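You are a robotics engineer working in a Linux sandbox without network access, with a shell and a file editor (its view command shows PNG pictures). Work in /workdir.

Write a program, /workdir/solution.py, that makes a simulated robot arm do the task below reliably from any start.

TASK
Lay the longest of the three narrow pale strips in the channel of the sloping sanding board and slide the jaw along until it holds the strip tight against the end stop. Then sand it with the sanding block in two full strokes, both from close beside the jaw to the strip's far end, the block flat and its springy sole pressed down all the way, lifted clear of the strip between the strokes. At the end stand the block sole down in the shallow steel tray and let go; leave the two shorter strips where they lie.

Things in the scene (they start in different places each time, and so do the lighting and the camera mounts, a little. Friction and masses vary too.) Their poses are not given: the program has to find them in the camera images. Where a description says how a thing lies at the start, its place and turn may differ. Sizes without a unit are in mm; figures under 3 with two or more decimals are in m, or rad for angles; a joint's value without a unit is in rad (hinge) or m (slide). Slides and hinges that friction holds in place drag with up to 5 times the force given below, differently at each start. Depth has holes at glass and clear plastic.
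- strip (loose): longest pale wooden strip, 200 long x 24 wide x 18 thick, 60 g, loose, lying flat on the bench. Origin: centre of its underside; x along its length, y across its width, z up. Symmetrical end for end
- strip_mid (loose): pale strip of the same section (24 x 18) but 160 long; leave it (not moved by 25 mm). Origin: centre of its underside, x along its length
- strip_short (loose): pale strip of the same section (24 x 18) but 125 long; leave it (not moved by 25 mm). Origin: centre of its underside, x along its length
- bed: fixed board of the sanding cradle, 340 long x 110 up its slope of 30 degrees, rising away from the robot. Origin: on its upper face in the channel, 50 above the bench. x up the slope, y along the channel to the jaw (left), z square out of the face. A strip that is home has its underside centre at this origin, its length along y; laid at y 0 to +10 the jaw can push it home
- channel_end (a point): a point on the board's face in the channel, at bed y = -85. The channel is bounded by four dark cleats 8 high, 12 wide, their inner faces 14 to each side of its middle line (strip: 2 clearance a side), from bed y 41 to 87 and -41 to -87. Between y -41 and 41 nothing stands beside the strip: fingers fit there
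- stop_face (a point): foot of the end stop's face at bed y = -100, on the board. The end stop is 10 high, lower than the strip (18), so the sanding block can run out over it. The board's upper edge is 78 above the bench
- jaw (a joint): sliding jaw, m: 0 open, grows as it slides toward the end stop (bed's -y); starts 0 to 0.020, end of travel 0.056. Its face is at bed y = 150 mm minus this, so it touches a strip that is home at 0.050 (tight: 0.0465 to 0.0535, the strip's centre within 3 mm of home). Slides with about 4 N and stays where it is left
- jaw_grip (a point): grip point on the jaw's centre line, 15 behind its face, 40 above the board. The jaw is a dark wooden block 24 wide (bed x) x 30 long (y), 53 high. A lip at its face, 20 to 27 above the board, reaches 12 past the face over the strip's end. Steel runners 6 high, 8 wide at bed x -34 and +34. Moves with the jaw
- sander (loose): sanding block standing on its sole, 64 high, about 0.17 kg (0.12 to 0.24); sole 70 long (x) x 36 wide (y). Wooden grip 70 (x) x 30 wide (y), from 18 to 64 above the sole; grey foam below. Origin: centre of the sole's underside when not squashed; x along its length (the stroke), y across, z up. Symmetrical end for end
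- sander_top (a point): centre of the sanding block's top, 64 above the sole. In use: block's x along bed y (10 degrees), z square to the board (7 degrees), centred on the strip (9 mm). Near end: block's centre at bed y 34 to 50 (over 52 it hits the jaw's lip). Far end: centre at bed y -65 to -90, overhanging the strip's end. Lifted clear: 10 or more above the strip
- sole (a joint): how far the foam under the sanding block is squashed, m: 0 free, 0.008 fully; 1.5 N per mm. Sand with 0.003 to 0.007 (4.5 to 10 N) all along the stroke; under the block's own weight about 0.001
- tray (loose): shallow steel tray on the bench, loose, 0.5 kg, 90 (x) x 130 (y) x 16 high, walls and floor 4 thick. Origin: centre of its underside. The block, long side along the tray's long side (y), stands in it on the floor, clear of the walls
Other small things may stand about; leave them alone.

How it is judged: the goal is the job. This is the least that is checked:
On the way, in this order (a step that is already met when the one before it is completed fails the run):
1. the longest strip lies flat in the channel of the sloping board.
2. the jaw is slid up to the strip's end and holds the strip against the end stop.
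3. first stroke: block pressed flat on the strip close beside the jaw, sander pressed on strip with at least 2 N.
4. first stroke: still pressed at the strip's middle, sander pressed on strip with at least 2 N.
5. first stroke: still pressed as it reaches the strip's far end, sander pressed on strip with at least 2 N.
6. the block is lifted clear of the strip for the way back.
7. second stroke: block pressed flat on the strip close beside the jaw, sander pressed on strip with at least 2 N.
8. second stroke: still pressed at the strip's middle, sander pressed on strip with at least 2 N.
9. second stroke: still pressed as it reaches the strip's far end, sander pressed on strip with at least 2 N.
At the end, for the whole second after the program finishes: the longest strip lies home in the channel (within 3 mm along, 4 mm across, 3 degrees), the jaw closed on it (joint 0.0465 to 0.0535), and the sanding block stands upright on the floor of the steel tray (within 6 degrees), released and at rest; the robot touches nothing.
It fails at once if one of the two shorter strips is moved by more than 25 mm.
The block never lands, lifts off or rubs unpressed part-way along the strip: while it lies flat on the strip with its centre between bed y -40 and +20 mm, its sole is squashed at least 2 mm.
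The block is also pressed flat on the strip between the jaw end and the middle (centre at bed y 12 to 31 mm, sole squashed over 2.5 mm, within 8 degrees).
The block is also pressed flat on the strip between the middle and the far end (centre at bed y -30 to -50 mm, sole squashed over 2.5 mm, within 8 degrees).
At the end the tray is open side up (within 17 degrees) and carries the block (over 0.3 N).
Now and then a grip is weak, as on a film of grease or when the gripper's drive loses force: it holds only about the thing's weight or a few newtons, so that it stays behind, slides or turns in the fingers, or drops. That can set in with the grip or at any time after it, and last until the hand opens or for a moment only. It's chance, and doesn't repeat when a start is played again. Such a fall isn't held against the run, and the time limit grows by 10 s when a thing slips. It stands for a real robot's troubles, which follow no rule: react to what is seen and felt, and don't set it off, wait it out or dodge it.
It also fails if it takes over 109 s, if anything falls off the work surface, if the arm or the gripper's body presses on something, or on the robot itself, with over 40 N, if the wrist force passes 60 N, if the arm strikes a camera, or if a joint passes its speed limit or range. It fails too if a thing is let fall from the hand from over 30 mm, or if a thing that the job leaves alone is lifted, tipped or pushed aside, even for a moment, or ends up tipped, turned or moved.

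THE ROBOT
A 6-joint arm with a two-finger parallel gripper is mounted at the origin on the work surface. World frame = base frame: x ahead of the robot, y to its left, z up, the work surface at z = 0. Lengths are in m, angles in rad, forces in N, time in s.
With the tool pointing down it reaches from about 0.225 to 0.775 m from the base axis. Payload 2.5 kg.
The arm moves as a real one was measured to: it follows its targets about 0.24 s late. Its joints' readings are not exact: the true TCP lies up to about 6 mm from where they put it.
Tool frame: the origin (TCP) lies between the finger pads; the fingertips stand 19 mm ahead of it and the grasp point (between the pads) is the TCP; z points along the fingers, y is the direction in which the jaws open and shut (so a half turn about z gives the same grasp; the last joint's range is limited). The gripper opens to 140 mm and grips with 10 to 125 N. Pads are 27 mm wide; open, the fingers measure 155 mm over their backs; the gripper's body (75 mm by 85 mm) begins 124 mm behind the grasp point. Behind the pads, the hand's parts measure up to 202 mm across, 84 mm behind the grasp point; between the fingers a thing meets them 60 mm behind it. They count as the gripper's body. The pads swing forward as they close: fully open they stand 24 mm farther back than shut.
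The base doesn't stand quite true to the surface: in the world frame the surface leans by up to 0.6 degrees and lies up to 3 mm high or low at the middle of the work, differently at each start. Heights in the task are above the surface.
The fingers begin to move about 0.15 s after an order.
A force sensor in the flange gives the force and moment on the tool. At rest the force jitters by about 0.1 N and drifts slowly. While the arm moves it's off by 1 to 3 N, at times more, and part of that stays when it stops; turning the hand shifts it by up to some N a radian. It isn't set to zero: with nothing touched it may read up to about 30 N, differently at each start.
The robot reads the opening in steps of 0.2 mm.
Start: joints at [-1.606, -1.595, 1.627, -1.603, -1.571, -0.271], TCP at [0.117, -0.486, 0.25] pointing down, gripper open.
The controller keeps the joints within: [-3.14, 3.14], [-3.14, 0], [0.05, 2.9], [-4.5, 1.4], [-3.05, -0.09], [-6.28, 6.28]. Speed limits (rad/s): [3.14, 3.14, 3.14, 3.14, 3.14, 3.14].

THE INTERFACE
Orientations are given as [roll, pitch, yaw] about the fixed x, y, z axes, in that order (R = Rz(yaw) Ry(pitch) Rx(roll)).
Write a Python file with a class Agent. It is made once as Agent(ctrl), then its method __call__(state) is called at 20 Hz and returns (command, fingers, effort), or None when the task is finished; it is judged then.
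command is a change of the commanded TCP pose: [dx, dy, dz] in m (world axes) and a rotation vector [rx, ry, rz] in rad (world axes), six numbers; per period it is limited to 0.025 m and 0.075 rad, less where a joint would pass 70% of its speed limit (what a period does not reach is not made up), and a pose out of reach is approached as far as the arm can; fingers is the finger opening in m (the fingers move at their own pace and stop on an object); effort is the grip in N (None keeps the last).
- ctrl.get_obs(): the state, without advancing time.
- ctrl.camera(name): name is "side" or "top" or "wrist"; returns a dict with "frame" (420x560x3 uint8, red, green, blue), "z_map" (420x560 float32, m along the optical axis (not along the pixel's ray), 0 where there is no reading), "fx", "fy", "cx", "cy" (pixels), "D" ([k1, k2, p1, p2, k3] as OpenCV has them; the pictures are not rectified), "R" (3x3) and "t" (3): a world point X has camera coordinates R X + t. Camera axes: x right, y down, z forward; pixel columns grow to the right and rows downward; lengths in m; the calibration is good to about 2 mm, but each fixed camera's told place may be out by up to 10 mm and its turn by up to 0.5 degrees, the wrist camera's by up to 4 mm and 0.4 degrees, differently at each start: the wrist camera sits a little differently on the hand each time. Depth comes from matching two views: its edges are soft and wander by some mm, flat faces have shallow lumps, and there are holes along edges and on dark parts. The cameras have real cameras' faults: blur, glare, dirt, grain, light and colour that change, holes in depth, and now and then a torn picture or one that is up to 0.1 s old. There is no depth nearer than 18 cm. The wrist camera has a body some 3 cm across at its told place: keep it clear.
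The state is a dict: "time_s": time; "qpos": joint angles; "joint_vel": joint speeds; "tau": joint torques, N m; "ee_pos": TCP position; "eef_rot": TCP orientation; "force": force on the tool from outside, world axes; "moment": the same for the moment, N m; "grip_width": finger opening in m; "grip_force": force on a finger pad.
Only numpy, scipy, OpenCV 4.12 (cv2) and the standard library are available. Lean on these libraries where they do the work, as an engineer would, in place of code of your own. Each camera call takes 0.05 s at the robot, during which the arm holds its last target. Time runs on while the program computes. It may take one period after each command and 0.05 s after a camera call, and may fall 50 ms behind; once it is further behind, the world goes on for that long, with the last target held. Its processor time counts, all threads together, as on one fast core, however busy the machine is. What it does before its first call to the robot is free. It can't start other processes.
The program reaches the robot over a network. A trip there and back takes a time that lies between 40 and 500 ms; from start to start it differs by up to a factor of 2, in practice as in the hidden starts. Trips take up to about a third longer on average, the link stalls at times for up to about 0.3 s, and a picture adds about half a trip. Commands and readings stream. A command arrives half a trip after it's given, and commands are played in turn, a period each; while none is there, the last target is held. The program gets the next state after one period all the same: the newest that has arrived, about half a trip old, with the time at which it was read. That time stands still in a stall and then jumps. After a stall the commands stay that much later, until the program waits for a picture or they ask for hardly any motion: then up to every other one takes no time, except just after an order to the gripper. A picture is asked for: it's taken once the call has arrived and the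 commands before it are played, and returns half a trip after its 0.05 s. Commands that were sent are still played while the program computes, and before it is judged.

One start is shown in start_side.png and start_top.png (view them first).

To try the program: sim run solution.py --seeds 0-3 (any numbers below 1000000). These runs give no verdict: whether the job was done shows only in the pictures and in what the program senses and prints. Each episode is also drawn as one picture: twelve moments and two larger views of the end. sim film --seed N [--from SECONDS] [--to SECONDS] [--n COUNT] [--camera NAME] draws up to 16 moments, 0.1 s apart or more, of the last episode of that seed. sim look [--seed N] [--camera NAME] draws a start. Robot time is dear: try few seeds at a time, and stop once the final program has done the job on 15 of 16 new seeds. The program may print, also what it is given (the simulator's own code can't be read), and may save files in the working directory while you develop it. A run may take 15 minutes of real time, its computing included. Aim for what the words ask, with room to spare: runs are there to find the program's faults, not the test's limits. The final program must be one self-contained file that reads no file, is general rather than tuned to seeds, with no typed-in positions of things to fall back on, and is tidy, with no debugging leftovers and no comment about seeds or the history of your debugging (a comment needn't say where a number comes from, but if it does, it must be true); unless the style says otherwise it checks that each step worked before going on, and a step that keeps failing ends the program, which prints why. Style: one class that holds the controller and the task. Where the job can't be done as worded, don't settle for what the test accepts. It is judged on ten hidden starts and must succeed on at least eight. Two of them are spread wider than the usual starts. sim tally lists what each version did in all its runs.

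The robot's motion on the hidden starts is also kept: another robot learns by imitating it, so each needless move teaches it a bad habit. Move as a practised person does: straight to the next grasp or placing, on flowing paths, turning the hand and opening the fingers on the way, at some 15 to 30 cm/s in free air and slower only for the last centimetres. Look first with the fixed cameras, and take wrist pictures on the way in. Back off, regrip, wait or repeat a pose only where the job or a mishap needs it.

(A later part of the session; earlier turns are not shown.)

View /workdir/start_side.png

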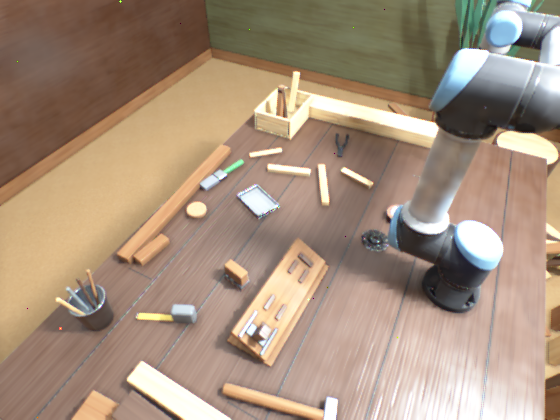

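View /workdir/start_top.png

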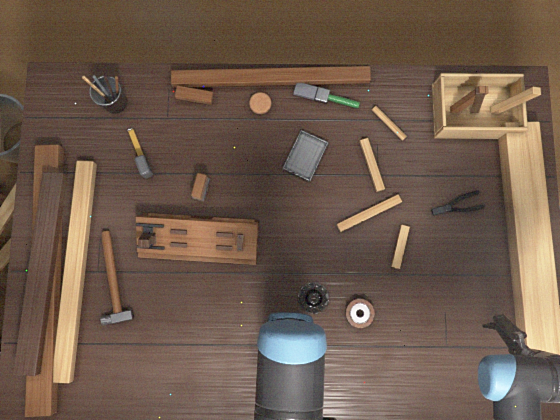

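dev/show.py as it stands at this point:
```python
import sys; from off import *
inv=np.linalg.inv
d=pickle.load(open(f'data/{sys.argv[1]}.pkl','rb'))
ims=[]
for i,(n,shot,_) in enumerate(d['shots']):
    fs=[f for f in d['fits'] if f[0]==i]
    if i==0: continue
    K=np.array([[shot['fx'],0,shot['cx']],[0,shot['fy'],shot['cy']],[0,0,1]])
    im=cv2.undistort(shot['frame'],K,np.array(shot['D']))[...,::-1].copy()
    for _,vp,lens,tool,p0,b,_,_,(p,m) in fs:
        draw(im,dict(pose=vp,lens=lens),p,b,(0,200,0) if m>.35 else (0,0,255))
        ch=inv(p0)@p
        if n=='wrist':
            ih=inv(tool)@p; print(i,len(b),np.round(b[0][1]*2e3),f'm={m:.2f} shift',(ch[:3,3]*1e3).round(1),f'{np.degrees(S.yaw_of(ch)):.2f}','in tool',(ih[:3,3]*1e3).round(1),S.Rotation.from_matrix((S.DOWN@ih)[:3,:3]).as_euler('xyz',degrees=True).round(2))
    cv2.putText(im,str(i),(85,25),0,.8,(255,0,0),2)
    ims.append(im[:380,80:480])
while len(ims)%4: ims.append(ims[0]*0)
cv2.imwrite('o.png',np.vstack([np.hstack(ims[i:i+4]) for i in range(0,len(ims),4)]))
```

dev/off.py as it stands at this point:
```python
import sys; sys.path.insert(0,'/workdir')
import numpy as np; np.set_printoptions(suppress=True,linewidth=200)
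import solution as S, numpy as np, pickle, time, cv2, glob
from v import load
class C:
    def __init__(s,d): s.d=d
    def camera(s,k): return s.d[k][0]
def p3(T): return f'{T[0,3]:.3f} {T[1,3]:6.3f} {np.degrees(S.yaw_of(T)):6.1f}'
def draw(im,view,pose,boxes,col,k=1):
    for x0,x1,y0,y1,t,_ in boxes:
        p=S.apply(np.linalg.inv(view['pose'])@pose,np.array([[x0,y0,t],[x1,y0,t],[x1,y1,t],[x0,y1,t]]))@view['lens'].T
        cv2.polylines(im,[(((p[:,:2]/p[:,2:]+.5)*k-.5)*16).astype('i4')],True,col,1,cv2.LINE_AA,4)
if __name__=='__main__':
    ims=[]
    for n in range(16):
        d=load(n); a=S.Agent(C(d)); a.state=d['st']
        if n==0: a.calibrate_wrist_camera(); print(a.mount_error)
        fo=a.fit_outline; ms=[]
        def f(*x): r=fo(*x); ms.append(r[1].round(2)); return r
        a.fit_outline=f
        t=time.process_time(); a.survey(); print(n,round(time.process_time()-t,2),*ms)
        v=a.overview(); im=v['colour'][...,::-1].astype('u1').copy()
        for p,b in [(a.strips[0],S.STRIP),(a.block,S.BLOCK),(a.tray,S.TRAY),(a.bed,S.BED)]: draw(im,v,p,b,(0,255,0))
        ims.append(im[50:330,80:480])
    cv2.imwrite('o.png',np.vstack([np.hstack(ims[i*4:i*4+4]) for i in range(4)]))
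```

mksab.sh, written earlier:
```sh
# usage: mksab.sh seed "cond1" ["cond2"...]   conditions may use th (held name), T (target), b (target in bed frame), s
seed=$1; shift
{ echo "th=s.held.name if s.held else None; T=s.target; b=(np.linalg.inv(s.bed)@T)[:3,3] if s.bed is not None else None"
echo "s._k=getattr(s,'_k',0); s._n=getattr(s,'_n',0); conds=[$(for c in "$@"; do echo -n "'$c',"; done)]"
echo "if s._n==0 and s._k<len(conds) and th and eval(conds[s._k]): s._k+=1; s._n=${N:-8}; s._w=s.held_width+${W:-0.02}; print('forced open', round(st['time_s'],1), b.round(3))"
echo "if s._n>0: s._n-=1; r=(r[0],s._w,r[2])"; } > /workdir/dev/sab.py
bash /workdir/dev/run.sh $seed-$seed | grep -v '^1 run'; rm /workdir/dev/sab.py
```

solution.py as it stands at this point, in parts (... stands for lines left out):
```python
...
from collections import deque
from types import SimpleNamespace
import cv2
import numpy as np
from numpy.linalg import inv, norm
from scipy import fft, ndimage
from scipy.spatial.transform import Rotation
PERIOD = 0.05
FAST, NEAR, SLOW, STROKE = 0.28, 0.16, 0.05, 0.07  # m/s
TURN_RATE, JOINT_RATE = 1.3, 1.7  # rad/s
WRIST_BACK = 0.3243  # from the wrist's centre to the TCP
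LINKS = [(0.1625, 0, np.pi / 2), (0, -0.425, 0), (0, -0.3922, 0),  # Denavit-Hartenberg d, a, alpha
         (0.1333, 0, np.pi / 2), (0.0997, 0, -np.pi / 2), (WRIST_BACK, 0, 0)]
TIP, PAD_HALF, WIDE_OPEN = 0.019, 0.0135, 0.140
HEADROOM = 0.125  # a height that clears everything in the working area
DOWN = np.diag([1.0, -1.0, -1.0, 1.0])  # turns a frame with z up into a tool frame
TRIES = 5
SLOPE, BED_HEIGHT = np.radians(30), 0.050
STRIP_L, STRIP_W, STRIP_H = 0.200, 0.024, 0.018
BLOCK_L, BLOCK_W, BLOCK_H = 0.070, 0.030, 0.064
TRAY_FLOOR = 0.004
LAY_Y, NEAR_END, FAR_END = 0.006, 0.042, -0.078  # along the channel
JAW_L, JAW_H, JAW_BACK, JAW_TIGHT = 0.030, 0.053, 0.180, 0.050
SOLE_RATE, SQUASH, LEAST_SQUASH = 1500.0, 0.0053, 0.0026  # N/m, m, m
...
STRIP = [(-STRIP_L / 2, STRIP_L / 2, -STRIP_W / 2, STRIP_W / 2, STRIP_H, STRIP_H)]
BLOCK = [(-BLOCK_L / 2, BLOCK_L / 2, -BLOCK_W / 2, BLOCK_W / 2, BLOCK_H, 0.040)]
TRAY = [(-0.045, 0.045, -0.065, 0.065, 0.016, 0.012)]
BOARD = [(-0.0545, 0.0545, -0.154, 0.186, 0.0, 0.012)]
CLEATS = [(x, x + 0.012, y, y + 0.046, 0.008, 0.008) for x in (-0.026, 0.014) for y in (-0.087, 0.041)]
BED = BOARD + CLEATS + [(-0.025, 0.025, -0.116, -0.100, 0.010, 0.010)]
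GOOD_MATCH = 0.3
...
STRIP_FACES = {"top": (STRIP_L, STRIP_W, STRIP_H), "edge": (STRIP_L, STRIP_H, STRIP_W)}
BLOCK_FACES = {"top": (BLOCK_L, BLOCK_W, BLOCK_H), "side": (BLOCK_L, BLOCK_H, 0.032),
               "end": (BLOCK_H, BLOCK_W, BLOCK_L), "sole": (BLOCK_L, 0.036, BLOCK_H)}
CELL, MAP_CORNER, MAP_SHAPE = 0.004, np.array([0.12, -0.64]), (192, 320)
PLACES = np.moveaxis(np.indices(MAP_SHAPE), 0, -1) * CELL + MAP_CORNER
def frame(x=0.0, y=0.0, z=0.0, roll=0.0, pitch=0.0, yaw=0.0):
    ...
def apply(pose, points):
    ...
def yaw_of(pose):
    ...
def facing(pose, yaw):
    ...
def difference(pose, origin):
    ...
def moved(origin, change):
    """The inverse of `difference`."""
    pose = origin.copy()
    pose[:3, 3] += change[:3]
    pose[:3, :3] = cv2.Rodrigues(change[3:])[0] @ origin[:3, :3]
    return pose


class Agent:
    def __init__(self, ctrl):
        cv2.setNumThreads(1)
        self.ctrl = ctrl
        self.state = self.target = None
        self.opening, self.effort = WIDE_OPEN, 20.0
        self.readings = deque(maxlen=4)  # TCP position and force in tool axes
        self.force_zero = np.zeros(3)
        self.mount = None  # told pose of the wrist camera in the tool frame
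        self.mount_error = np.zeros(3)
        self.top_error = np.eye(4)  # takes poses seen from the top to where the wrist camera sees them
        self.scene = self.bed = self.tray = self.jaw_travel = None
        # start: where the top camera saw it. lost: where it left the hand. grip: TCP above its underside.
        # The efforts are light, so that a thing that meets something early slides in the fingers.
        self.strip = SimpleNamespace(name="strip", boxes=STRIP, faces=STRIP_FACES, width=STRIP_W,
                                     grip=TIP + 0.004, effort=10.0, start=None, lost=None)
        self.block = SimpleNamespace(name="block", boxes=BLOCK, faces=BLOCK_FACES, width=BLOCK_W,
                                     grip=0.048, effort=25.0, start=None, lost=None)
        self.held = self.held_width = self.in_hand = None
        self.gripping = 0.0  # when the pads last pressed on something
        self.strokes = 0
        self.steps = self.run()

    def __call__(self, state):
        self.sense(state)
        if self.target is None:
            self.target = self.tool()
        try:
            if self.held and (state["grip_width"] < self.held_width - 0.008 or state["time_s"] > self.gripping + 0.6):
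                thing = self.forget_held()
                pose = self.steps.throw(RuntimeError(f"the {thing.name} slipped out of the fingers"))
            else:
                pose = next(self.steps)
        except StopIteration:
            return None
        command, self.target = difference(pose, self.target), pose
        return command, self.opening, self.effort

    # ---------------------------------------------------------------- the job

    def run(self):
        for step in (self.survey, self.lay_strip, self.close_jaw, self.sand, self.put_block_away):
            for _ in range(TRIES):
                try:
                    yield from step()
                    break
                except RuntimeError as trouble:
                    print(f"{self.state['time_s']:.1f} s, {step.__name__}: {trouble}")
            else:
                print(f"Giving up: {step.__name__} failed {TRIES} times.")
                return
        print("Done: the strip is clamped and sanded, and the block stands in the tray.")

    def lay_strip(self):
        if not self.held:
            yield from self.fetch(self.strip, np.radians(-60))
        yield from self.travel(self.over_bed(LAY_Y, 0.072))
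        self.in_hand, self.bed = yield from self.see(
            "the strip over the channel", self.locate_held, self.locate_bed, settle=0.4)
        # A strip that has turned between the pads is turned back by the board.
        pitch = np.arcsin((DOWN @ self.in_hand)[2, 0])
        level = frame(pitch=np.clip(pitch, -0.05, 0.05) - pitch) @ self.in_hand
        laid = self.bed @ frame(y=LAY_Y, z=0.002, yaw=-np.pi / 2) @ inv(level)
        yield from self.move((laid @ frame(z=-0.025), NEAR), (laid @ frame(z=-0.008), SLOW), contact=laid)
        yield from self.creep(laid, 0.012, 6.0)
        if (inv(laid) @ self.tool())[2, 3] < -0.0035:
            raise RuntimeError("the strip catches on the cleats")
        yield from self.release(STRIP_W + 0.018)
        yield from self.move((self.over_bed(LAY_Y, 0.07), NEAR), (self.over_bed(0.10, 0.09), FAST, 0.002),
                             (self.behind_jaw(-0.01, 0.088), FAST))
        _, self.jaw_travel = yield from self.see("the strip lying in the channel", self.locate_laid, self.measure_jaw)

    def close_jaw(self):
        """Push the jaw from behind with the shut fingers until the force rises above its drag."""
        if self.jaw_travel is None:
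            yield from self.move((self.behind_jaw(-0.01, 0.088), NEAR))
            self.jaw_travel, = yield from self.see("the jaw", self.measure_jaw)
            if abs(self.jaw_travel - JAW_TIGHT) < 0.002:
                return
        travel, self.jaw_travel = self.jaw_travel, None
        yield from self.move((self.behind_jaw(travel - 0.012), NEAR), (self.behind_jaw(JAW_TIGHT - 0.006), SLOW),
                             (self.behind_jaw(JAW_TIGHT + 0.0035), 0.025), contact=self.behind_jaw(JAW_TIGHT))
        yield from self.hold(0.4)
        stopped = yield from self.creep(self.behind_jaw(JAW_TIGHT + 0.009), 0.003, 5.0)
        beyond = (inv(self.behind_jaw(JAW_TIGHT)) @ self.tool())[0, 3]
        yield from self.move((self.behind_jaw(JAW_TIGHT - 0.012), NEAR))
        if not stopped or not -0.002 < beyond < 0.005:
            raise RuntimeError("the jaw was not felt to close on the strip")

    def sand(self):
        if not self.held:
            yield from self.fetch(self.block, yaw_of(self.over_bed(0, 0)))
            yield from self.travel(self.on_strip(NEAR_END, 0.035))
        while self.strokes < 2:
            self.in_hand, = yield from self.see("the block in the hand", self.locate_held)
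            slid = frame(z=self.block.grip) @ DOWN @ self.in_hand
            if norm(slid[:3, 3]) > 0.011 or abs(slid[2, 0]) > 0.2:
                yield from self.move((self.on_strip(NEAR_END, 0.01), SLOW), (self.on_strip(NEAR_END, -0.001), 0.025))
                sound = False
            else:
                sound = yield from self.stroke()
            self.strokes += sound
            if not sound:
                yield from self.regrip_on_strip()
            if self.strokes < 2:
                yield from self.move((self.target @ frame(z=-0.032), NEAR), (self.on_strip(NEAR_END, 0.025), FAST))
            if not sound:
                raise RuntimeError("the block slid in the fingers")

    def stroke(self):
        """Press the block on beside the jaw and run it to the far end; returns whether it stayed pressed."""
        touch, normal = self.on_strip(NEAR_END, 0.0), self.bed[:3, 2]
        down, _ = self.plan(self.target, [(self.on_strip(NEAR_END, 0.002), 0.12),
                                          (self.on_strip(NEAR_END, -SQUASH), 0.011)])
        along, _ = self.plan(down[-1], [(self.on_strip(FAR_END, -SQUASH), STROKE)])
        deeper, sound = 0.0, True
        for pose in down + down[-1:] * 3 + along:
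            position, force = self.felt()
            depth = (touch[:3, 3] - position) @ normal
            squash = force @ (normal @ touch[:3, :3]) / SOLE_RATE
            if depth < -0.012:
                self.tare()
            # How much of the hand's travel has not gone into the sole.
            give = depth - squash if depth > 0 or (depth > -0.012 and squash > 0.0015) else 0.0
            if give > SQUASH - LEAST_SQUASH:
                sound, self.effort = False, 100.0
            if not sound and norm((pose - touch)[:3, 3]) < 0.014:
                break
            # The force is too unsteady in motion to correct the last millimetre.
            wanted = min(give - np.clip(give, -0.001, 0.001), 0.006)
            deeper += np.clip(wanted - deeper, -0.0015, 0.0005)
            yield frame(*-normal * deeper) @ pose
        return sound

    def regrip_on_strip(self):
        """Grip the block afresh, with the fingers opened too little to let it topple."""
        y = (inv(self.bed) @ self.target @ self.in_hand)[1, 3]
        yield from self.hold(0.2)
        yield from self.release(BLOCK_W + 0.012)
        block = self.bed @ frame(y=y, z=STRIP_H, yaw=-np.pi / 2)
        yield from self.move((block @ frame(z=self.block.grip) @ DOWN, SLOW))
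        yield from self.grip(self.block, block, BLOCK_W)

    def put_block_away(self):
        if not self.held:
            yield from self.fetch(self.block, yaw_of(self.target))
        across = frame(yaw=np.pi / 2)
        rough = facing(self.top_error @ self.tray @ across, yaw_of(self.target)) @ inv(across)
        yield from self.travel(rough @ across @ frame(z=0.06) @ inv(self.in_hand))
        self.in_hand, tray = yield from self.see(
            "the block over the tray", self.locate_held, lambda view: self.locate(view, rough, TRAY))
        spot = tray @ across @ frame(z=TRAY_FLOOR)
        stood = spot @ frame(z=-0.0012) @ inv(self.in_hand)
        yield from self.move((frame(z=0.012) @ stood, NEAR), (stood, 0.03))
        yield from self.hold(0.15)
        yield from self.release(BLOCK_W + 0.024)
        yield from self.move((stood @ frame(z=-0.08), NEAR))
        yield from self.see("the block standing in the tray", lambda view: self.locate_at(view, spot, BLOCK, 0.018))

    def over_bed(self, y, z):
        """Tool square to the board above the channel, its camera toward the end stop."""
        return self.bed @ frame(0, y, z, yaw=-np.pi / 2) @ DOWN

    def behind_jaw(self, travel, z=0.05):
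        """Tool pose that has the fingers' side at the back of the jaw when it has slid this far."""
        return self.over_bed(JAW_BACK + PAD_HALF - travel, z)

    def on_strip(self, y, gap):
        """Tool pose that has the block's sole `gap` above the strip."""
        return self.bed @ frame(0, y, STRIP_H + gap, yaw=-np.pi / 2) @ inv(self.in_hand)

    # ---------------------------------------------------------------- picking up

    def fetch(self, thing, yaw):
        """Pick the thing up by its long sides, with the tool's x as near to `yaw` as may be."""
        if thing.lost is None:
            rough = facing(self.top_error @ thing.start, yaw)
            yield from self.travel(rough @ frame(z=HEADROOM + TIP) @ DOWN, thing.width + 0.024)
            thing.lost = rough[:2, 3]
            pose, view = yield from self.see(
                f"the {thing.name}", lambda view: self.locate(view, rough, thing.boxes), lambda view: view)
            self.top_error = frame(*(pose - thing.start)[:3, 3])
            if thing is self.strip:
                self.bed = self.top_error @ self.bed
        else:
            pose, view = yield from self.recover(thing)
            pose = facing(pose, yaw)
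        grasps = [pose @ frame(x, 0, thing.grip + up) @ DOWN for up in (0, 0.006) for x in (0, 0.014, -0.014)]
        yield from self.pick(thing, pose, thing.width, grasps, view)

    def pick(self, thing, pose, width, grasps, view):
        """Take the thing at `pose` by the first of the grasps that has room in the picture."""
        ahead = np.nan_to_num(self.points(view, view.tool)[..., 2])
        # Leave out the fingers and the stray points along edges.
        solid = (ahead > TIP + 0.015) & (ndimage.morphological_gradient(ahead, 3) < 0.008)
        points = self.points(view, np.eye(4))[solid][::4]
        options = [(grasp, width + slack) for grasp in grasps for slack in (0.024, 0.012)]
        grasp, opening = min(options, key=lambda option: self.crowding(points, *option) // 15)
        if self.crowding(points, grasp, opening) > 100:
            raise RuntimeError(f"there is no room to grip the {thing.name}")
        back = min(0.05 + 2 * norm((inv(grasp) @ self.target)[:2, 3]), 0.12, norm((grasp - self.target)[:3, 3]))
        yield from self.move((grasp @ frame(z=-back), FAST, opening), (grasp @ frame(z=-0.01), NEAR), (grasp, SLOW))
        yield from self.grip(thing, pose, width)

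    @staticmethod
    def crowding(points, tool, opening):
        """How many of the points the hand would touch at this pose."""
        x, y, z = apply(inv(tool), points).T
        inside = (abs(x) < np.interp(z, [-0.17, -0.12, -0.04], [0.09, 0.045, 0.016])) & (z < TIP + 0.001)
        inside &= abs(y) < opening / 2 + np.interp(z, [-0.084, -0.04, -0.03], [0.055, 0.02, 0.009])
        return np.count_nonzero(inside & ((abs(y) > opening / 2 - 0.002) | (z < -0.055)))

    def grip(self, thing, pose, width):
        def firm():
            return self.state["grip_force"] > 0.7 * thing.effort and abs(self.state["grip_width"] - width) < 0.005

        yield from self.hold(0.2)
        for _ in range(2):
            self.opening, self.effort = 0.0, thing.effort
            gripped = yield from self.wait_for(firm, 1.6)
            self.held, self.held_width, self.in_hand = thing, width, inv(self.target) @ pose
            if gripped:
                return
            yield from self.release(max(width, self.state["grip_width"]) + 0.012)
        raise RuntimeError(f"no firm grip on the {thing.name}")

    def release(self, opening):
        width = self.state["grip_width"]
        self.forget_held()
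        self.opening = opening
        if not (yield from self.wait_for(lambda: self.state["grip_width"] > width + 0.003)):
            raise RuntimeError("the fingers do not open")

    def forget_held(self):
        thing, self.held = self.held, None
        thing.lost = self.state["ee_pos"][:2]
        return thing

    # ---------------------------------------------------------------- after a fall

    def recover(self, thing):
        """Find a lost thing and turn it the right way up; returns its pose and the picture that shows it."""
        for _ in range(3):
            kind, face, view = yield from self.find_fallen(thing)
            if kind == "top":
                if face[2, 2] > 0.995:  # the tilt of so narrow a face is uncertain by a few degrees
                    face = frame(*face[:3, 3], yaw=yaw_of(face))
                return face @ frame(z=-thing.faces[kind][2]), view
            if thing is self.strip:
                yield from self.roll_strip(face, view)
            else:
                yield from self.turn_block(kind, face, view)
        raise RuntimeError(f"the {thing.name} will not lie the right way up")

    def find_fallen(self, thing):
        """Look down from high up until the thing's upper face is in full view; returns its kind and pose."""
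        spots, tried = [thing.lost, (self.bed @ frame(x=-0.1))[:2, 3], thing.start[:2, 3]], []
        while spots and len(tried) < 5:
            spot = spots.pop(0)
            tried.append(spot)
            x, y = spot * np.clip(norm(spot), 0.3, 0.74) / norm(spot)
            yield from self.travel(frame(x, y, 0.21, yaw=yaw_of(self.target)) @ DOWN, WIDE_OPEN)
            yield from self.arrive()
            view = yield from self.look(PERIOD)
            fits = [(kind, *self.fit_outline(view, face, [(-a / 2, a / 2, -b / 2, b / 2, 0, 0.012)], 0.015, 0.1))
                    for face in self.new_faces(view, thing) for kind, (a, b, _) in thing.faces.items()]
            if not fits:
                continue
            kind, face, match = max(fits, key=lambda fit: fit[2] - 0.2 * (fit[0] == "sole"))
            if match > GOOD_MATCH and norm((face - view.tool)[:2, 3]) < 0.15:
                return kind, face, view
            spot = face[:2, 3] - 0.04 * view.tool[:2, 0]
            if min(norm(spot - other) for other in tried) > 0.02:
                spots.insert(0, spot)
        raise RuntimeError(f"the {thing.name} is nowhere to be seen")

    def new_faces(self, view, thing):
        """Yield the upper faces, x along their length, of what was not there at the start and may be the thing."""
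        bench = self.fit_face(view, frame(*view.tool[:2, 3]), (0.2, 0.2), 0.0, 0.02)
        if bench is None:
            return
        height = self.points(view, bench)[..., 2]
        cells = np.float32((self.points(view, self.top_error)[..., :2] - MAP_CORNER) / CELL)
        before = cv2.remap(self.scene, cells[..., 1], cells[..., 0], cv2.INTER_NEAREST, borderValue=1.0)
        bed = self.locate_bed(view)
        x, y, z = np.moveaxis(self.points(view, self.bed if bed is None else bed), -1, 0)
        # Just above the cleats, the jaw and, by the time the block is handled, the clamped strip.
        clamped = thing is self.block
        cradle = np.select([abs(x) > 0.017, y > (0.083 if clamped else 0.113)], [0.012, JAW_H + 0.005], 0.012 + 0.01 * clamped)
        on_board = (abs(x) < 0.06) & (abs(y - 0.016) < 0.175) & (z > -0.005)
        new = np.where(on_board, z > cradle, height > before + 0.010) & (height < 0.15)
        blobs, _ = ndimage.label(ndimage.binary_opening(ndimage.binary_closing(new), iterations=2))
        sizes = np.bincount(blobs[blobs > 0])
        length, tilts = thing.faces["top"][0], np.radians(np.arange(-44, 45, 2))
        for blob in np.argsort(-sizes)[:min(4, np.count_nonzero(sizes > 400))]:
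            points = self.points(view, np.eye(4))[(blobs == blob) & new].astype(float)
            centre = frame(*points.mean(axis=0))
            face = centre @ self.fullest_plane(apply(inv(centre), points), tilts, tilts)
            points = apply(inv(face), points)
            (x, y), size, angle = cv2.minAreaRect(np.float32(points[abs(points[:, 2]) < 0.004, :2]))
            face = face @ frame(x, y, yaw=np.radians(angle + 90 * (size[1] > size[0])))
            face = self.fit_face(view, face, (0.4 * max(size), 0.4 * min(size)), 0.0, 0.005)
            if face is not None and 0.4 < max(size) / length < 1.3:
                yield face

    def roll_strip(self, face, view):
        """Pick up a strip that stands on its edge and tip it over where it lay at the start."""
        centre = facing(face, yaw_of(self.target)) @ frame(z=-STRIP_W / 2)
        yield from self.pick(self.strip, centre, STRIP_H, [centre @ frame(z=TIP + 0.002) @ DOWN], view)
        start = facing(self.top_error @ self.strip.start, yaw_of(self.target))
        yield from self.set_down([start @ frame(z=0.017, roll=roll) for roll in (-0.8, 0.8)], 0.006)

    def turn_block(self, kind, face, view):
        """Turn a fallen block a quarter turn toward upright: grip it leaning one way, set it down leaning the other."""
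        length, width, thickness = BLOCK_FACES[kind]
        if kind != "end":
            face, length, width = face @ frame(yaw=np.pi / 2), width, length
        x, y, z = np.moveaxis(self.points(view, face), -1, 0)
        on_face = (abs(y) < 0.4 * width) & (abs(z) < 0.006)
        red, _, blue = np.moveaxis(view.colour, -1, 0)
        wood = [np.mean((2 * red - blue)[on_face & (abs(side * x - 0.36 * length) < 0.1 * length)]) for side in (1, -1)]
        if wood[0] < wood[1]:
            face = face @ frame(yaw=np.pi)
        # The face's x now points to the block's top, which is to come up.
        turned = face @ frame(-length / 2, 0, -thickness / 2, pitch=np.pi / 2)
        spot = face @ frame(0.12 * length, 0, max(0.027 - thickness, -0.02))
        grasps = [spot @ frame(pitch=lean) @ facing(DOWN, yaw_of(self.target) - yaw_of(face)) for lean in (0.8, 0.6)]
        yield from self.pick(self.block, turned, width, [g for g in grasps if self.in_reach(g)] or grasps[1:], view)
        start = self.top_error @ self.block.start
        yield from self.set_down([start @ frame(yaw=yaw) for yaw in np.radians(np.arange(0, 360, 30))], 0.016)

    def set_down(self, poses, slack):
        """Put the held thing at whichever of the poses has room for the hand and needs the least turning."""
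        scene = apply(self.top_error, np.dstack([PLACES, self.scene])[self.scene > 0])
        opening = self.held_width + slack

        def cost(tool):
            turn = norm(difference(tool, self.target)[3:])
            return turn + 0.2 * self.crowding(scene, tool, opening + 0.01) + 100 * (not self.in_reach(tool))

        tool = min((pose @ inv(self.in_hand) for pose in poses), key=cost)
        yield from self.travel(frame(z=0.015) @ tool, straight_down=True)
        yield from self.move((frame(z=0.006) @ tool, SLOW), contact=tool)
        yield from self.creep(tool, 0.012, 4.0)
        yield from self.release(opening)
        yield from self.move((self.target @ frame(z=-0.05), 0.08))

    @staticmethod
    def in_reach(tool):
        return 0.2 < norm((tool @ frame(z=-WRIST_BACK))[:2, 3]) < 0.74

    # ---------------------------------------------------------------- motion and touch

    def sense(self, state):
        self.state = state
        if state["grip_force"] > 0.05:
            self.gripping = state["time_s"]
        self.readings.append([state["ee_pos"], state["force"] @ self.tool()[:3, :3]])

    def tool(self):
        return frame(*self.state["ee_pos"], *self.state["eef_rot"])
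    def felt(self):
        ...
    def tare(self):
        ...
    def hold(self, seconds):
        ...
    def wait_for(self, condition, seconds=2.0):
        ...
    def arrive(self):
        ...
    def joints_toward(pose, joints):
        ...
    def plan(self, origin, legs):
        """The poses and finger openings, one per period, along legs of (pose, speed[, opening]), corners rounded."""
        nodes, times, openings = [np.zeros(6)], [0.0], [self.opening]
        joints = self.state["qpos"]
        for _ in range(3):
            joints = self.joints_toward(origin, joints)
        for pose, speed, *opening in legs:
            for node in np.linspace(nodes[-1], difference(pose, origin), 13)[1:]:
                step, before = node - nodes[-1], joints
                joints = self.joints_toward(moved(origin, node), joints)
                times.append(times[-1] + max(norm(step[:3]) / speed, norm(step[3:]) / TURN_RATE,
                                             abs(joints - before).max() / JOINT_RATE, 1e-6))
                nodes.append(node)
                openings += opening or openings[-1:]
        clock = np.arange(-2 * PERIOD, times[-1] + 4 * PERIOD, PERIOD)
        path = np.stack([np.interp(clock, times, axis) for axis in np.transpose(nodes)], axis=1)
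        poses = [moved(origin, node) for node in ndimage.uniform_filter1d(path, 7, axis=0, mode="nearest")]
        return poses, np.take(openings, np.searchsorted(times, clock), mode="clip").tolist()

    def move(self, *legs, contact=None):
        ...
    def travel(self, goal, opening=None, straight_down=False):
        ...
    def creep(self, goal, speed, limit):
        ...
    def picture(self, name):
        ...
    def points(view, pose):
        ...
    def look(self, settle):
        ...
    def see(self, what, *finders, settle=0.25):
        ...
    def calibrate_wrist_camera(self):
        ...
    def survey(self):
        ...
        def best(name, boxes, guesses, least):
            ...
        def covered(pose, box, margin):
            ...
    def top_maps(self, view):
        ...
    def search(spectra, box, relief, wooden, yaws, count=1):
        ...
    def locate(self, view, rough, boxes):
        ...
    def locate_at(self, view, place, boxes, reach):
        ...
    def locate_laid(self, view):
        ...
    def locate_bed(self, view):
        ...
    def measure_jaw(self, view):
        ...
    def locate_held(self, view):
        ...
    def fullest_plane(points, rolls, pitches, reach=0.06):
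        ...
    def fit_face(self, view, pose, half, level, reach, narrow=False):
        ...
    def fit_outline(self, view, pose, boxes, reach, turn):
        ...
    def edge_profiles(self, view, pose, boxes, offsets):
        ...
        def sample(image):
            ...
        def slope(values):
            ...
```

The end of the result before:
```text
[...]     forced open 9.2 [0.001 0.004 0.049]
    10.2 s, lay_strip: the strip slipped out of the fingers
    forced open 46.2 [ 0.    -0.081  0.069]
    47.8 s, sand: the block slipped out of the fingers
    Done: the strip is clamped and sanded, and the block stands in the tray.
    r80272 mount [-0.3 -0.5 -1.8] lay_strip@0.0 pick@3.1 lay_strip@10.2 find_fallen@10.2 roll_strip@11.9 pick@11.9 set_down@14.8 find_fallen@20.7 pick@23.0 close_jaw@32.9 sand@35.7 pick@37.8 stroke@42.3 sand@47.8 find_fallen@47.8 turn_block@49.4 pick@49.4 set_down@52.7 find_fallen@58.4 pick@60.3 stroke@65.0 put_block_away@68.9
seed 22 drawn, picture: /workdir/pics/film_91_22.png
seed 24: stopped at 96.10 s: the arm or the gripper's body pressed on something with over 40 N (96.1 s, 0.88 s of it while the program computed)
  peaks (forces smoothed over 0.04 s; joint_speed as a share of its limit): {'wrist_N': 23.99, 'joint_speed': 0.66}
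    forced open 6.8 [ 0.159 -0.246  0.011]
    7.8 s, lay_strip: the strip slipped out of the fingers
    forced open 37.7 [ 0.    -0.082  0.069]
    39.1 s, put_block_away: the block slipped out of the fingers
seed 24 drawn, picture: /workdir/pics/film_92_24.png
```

```bash
cd /workdir; ls -t dev/data | head -2; sim film --seed 24 --from 38 --to 96 --n 16 --camera side
```

View /workdir/pics/film_92_24.png

```text
r80272.pkl
r96256.pkl
picture: /workdir/pics/part_1_24.png
```

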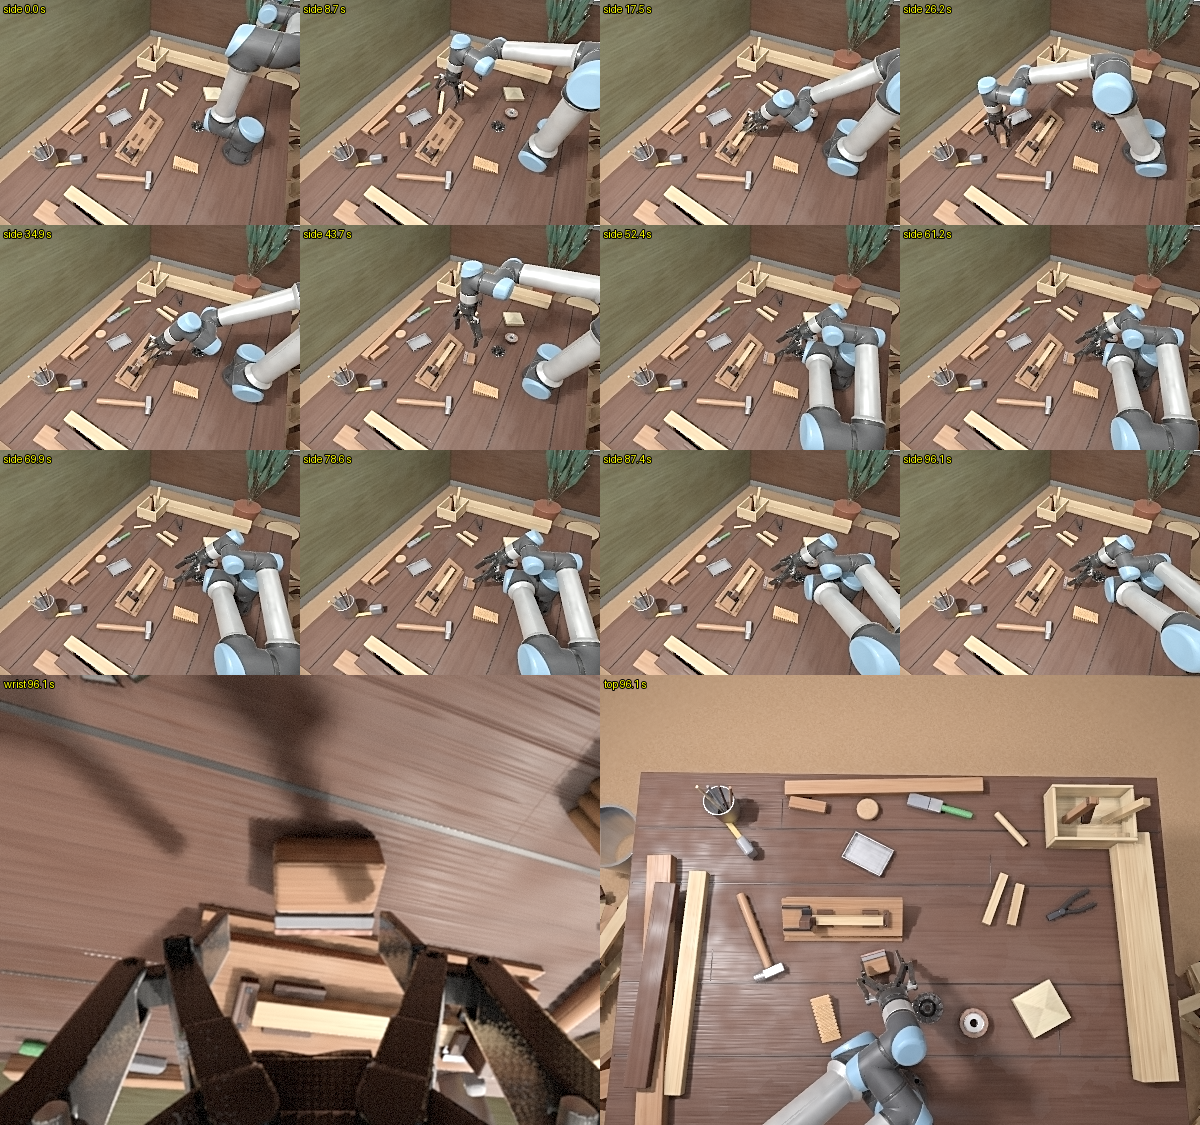

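```bash
cd /workdir; python3 - <<'E'
s=open('solution.py').read()
def rep(a,b):
    global s
    assert a in s,a
    s=s.replace(a,b)
def between(a,b,new):
    global s
    i=s.index(a); j=s.index(b,i); s=s[:i]+new+s[j:]
between("        # The face's x now points","    # ---------------------------------------------------------------- motion",'''        # The face's x now points to the block's top, which is to come up.
        hand = facing(DOWN, yaw_of(self.target) - yaw_of(face))
        square, *leaning = (frame(0.12 * length, 0, max(0.027 - thickness, -0.02), pitch=lean) @ hand
                            for lean in (0.0, 0.8, 0.68))
        places = [self.top_error @ self.block.start @ frame(yaw=yaw) for yaw in np.radians(np.arange(0, 360, 30))]
        grasps = [face @ grasp for grasp in leaning if self.has_room(face @ grasp, width + 0.012)]
        if grasps:
            turned = inv(frame(-length / 2, 0, -thickness / 2, pitch=np.pi / 2))
            places = [place @ turned for place in places]
        else:  # first carry it, as it lies, to where the hand can lean
            grasps, places = [face @ square], [place @ frame(z=thickness + 0.004) for place in places]
            places = [place for place in places if self.has_room(place @ leaning[0], width + 0.03)] or places
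        yield from self.pick(self.block, face, width, grasps, view)
        yield from self.set_down(places, 0.016)

    def set_down(self, poses, slack):
        """Put the held thing at whichever of the poses has room for the hand and needs the least turning."""
        opening = self.held_width + slack
        tools = [pose @ inv(self.in_hand) for pose in poses]
        tool = min(tools, key=lambda tool: norm(difference(tool, self.target)[3:])
                   + 10 * (not self.has_room(tool, opening + 0.01)) + 100 * (not self.in_reach(tool)))
        yield from self.travel(frame(z=0.015) @ tool, straight_down=True)
        yield from self.move((frame(z=0.006) @ tool, SLOW), contact=tool)
        yield from self.creep(tool, 0.012, 4.0)
        yield from self.release(opening)
        yield from self.move((self.target @ frame(z=-0.05), 0.08))

    def has_room(self, tool, opening):
        scene = apply(self.top_error, np.dstack([PLACES, self.scene])[self.scene > 0])
        return self.in_reach(tool) and self.crowding(scene, tool, opening) < 5

    @staticmethod
    def in_reach(tool):
        """Whether the hand points well down, with the wrist neither folded onto the shoulder nor too far out."""
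        wrist = apply(tool, np.array([0, 0, -WRIST_BACK])) - [0, 0, LINKS[0][0]]
        return tool[2, 2] < -0.6 and 0.19 < norm(wrist[:2]) < 0.82 and norm(wrist) > 0.28

''')
rep('''        options = [(grasp, width + slack) for grasp in grasps for slack in (0.024, 0.012)]
''','''        options = [(grasp, width + slack) for grasp in grasps if self.in_reach(grasp) for slack in (0.024, 0.012)]
        if not options:
            raise RuntimeError(f"the {thing.name} is out of reach")
''')
rep("        for _ in range(3):\n            kind, face","        for _ in range(4):\n            kind, face")
open('solution.py','w').write(s)
E
cd dev; N=16 W=0.04 bash mksab.sh 24  'th=="block" and s.strokes==2 and b[1]<-0.07 and b[2]>0.067'| grep -v -e printed;  N=16 W=0.04 bash mksab.sh 25  'th=="block" and T[2,3]>0.15'  'th=="block" and s.strokes==1 and b[1]>0 and b[2]>0.085'| grep -v -e printed
```

```text
seed 24: stopped at 129.01 s: out of time (129.01 s, 4.27 s of it while the program computed)
  peaks (forces smoothed over 0.04 s; joint_speed as a share of its limit): {'wrist_N': 22.7, 'joint_speed': 0.52}
    forced open 31.4 [ 0.    -0.081  0.068]
    32.8 s, put_block_away: the block slipped out of the fingers
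    72.3 s, put_block_away: the block will not lie the right way up
    108.6 s, put_block_away: the block will not lie the right way up
seed 24 drawn, picture: /workdir/pics/film_93_24.png
seed 25: ran (40.08 s, 1.23 s of it while the program computed)
  peaks (forces smoothed over 0.04 s; joint_speed as a share of its limit): {'wrist_N': 20.87, 'joint_speed': 0.47}
    forced open 20.6 [ 0.206 -0.062 -0.001]
    21.6 s, sand: the block slipped out of the fingers
    forced open 32.8 [0.    0.005 0.094]
    34.5 s, sand: the block slipped out of the fingers
    36.0 s, sand: there is no room to grip the block
    37.1 s, sand: there is no room to grip the block
    38.0 s, sand: there is no room to grip the block
    Giving up: sand failed 5 times.
    r2291 mount [-0.6 -3.5 -4.1] lay_strip@0.0 pick@3.1 close_jaw@12.8 sand@16.1 pick@18.1 sand@21.6 find_fallen@21.6 pick@23.1 stroke@28.4 sand@34.5 find_fallen@34.5 turn_block@36.0 pick@36.0 sand@36.0 find_fallen@36.0 turn_block@37.1 pick@37.1 sand@37.1 find_fallen@37.1 turn_block@38.0 pick@38.0
seed 25 drawn, picture: /workdir/pics/film_94_25.png
```

```bash
cd /workdir; sim film --seed 24 --from 33 --to 63 --n 16 --camera wrist; cd dev; python3 show.py r2291 | tail -12
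```

View /workdir/dev/o.png

View /workdir/pics/film_93_24.png

```text
picture: /workdir/pics/part_2_24.png
9 1 64.0 m=-0.01 shift [ 1.4 16.9  0. ] 2.23 in tool [ 29.6  64.4 171.8] [  -1.61    1.77 -158.44]
9 1 70.0 m=-0.01 shift [-0.6 13.4  0. ] -0.00 in tool [ 30.4  60.5 171.6] [  -1.68    1.7  -160.67]
10 6 109.0 m=0.51 shift [ 1.9 -0.2  0. ] 0.00 in tool [ 36.5 -52.6 155.4] [ -0.35 -30.36  91.99]
10 1 70.0 m=-0.01 shift [-1.7 16.4 -0. ] 0.32 in tool [ 31.7  63.4 171.7] [  -1.74    1.5  -160.74]
10 1 70.0 m=0.85 shift [-1.6 -0.8  0. ] 0.64 in tool [ 26.   47.2 171.2] [  -1.73    1.51 -160.42]
10 1 64.0 m=-0.02 shift [ 0.5 16.7  0. ] 2.23 in tool [ 29.7  64.4 171.8] [  -1.69    1.56 -158.83]
10 1 70.0 m=0.00 shift [-1.7 13.3 -0. ] 0.42 in tool [ 30.7  60.4 171.6] [  -1.73    1.5  -160.63]
11 6 109.0 m=0.50 shift [1.9 0.  0. ] 0.00 in tool [ 36.3 -52.6 155.4] [ -0.39 -30.32  91.99]
11 1 70.0 m=-0.01 shift [-0.8 16.6  0. ] -0.32 in tool [ 31.7  63.4 171.7] [  -1.81    1.42 -160.72]
11 1 70.0 m=0.87 shift [-0.9 -0.6  0. ] -0.21 in tool [ 26.   47.2 171.2] [  -1.81    1.42 -160.62]
11 1 64.0 m=-0.01 shift [ 0.9 16.9  0. ] 2.23 in tool [ 30.1  64.3 171.8] [  -1.75    1.5  -158.18]
11 1 70.0 m=-0.00 shift [-0.8 13.4 -0. ] -0.11 in tool [ 30.6  60.5 171.6] [  -1.81    1.43 -160.51]
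```

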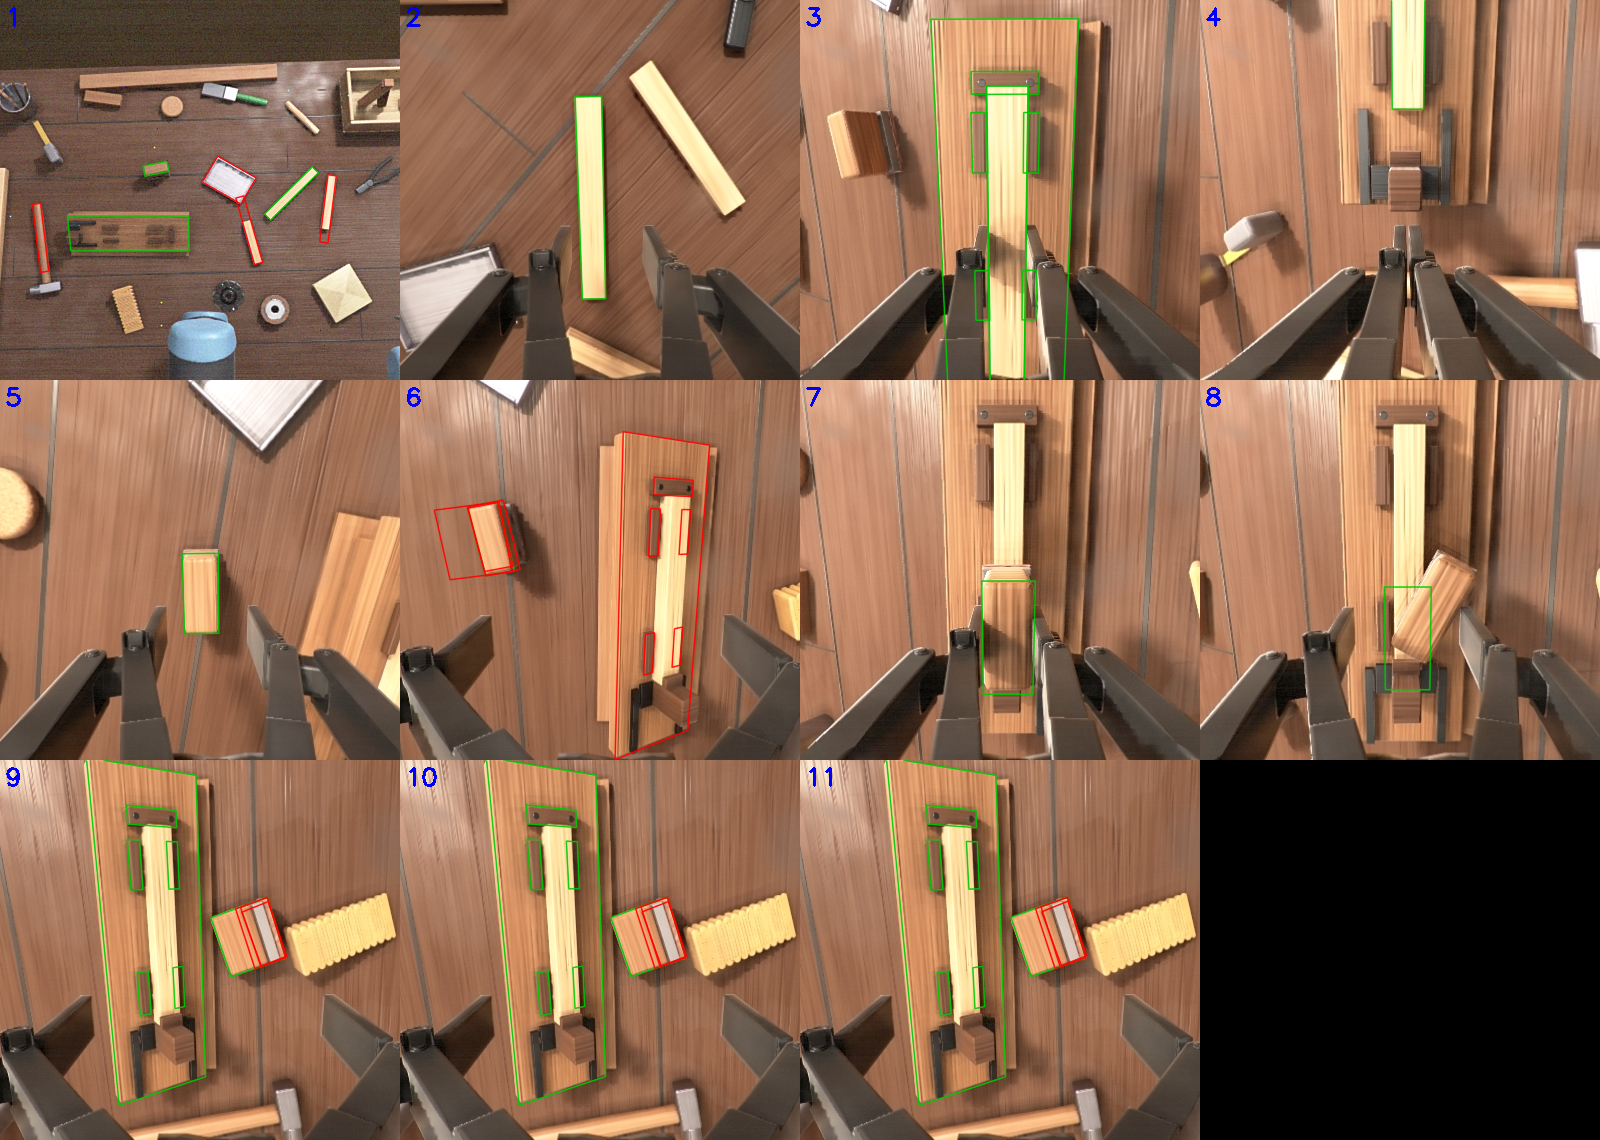

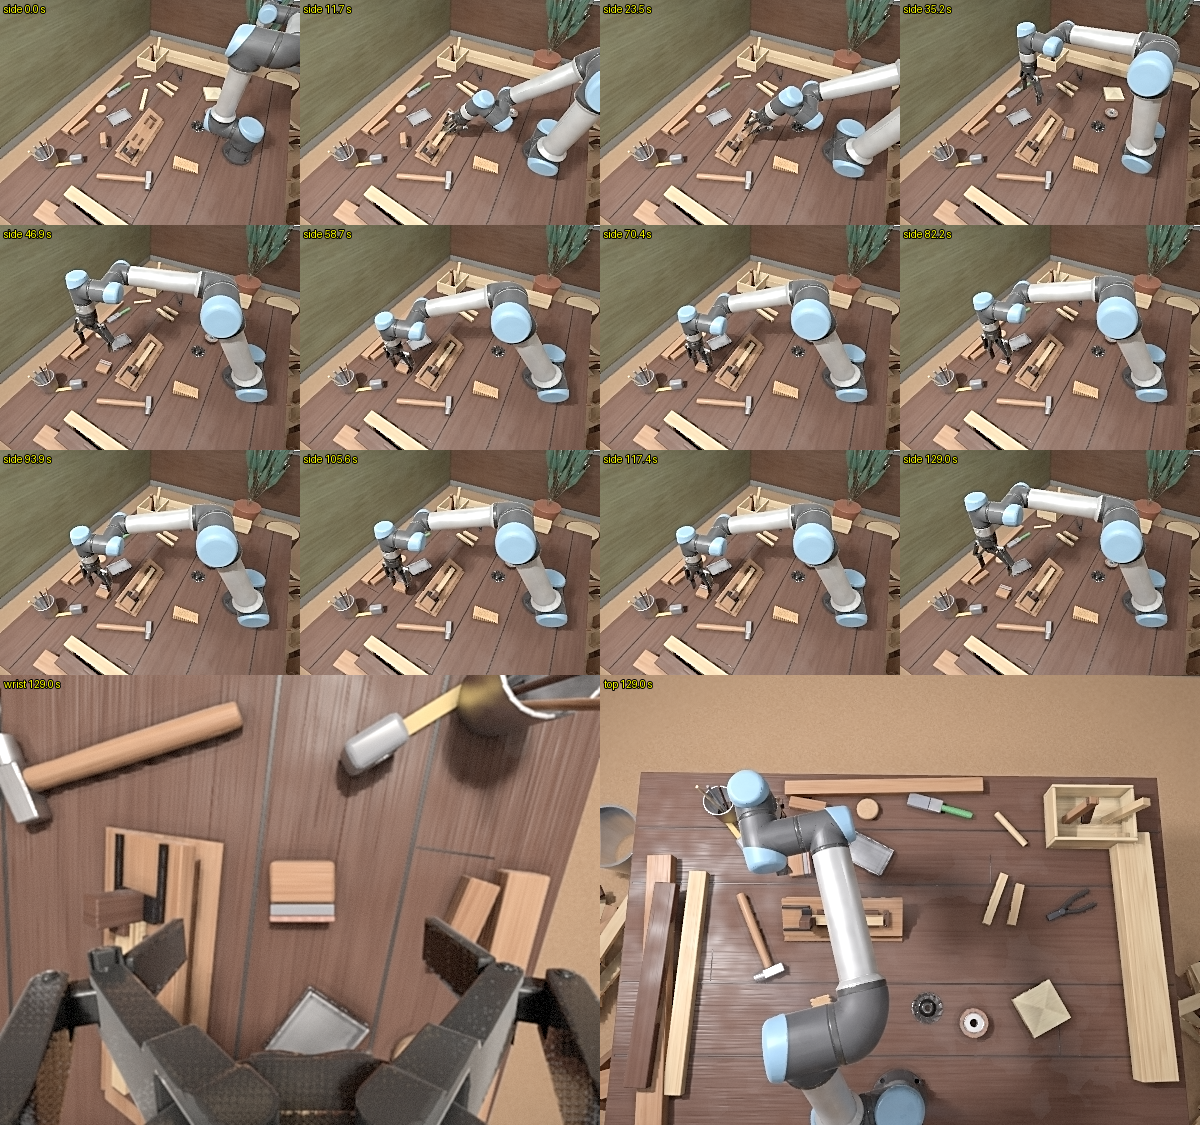

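```bash
cd /workdir/dev; cat > tb.py <<'E'
import sys; from off import *
inv=np.linalg.inv
d=pickle.load(open(f'data/{sys.argv[1]}.pkl','rb')); i=int(sys.argv[2])
a=S.Agent(C({'top':[d['shots'][1][1]],'wrist':[d['shots'][0][1]]})); a.state=d['log'][0][0]; a.target=np.eye(4); list(a.survey())
w=[g for g in d['fits'] if g[6]==.03 and g[5][0][4]==.064][0][-1][0]; a.top_error=S.frame(*(w-a.block.start)[:3,3]); a.bed=d['bed']
f=max([f for f in d['fits'] if f[0]==i and len(f[5])==1],key=lambda f:f[-1][1]); a.ctrl=C({'wrist':[d['shots'][i][1]]}); v=a.picture('wrist'); v.pose,v.tool=f[1],f[3]; a.target=v.tool
cr=S.Agent.crowding
def crowd(p,t,o):
    n=cr(p,t,o); k=[j for j in range(0,len(p),max(1,len(p)//4000)) if cr(p[j:j+1],t,o)]
    print('crowd',len(p),n,'tilt',np.degrees(np.arccos(-t[2,2])).round(),'z',t[2,3].round(3),'yaw',np.degrees(S.yaw_of(t)).round(),(S.apply(inv(t),p[k])[::len(k)//5+1]*1e3).round().tolist()); return n
a.crowding=crowd
print(f[-1][0].round(3), a.fit_face(v,S.frame(*v.tool[:2,3]),(.2,.2),0,.02)[2,3])
try: next(a.turn_block('side',f[-1][0],v))
except RuntimeError as e: print(e)
print('places'); 
for y in range(0,360,30): print(a.has_room(a.top_error@a.block.start@S.frame(yaw=np.radians(y),z=.036)@S.frame(.008,0,-.005,pitch=.8)@S.DOWN,.1))
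E
python3 tb.py r2291 9 | cut -c1-250
```

```text
[[-0.287 -0.957 -0.037  0.328]
 [ 0.957 -0.288  0.02   0.203]
 [-0.03  -0.029  0.999  0.039]
 [ 0.     0.     0.     1.   ]] 0.0032123599053058187
crowd 17444 3 tilt 44.0 z 0.034 yaw -165.0 [[-46.0, 95.0, -130.0]]
crowd 17444 0 tilt 37.0 z 0.034 yaw -165.0 []
crowd 41864 443 tilt 44.0 z 0.034 yaw -165.0 [[-19.0, -88.0, -71.0], [-24.0, -68.0, -70.0], [-27.0, -57.0, -78.0], [-15.0, 62.0, -102.0], [-21.0, 68.0, -118.0]]
crowd 41864 412 tilt 44.0 z 0.034 yaw -165.0 [[-20.0, -81.0, -66.0], [-24.0, -65.0, -76.0], [-28.0, -50.0, -81.0], [-39.0, 63.0, -116.0], [-21.0, 67.0, -121.0]]
crowd 41864 138 tilt 37.0 z 0.034 yaw -165.0 [[-27.0, 63.0, -97.0], [-29.0, 71.0, -100.0], [-30.0, 73.0, -104.0], [-34.0, 69.0, -115.0], [-35.0, 80.0, -114.0]]
crowd 41864 138 tilt 37.0 z 0.034 yaw -165.0 [[-27.0, 63.0, -97.0], [-29.0, 71.0, -100.0], [-30.0, 73.0, -104.0], [-34.0, 69.0, -115.0], [-35.0, 80.0, -114.0]]
crowd 41864 138 tilt 37.0 z 0.034 yaw -165.0 [[-27.0, 63.0, -97.0], [-29.0, 71.0, -100.0], [-30.0, 73.0, -104.0], [-34.0, 69.0, -115.0], [-35.0, 80.0, -114.0]]
there is no room to grip the block
places
crowd 17444 0 tilt 46.0 z 0.033 yaw 100.0 []
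True
crowd 17444 26 tilt 46.0 z 0.033 yaw 130.0 [[39.0, -97.0, -105.0], [31.0, -99.0, -93.0], [32.0, -93.0, -92.0]]
False
crowd 17444 2 tilt 46.0 z 0.033 yaw 160.0 []
True
crowd 17444 0 tilt 46.0 z 0.033 yaw -170.0 []
True
crowd 17444 19 tilt 46.0 z 0.033 yaw -140.0 [[38.0, 98.0, -102.0], [33.0, 96.0, -95.0], [30.0, 100.0, -78.0]]
False
crowd 17444 0 tilt 46.0 z 0.033 yaw -110.0 []
True
crowd 17444 0 tilt 46.0 z 0.033 yaw -80.0 []
True
crowd 17444 0 tilt 46.0 z 0.033 yaw -50.0 []
True
False
False
False
crowd 17444 0 tilt 46.0 z 0.033 yaw 70.0 []
True
```

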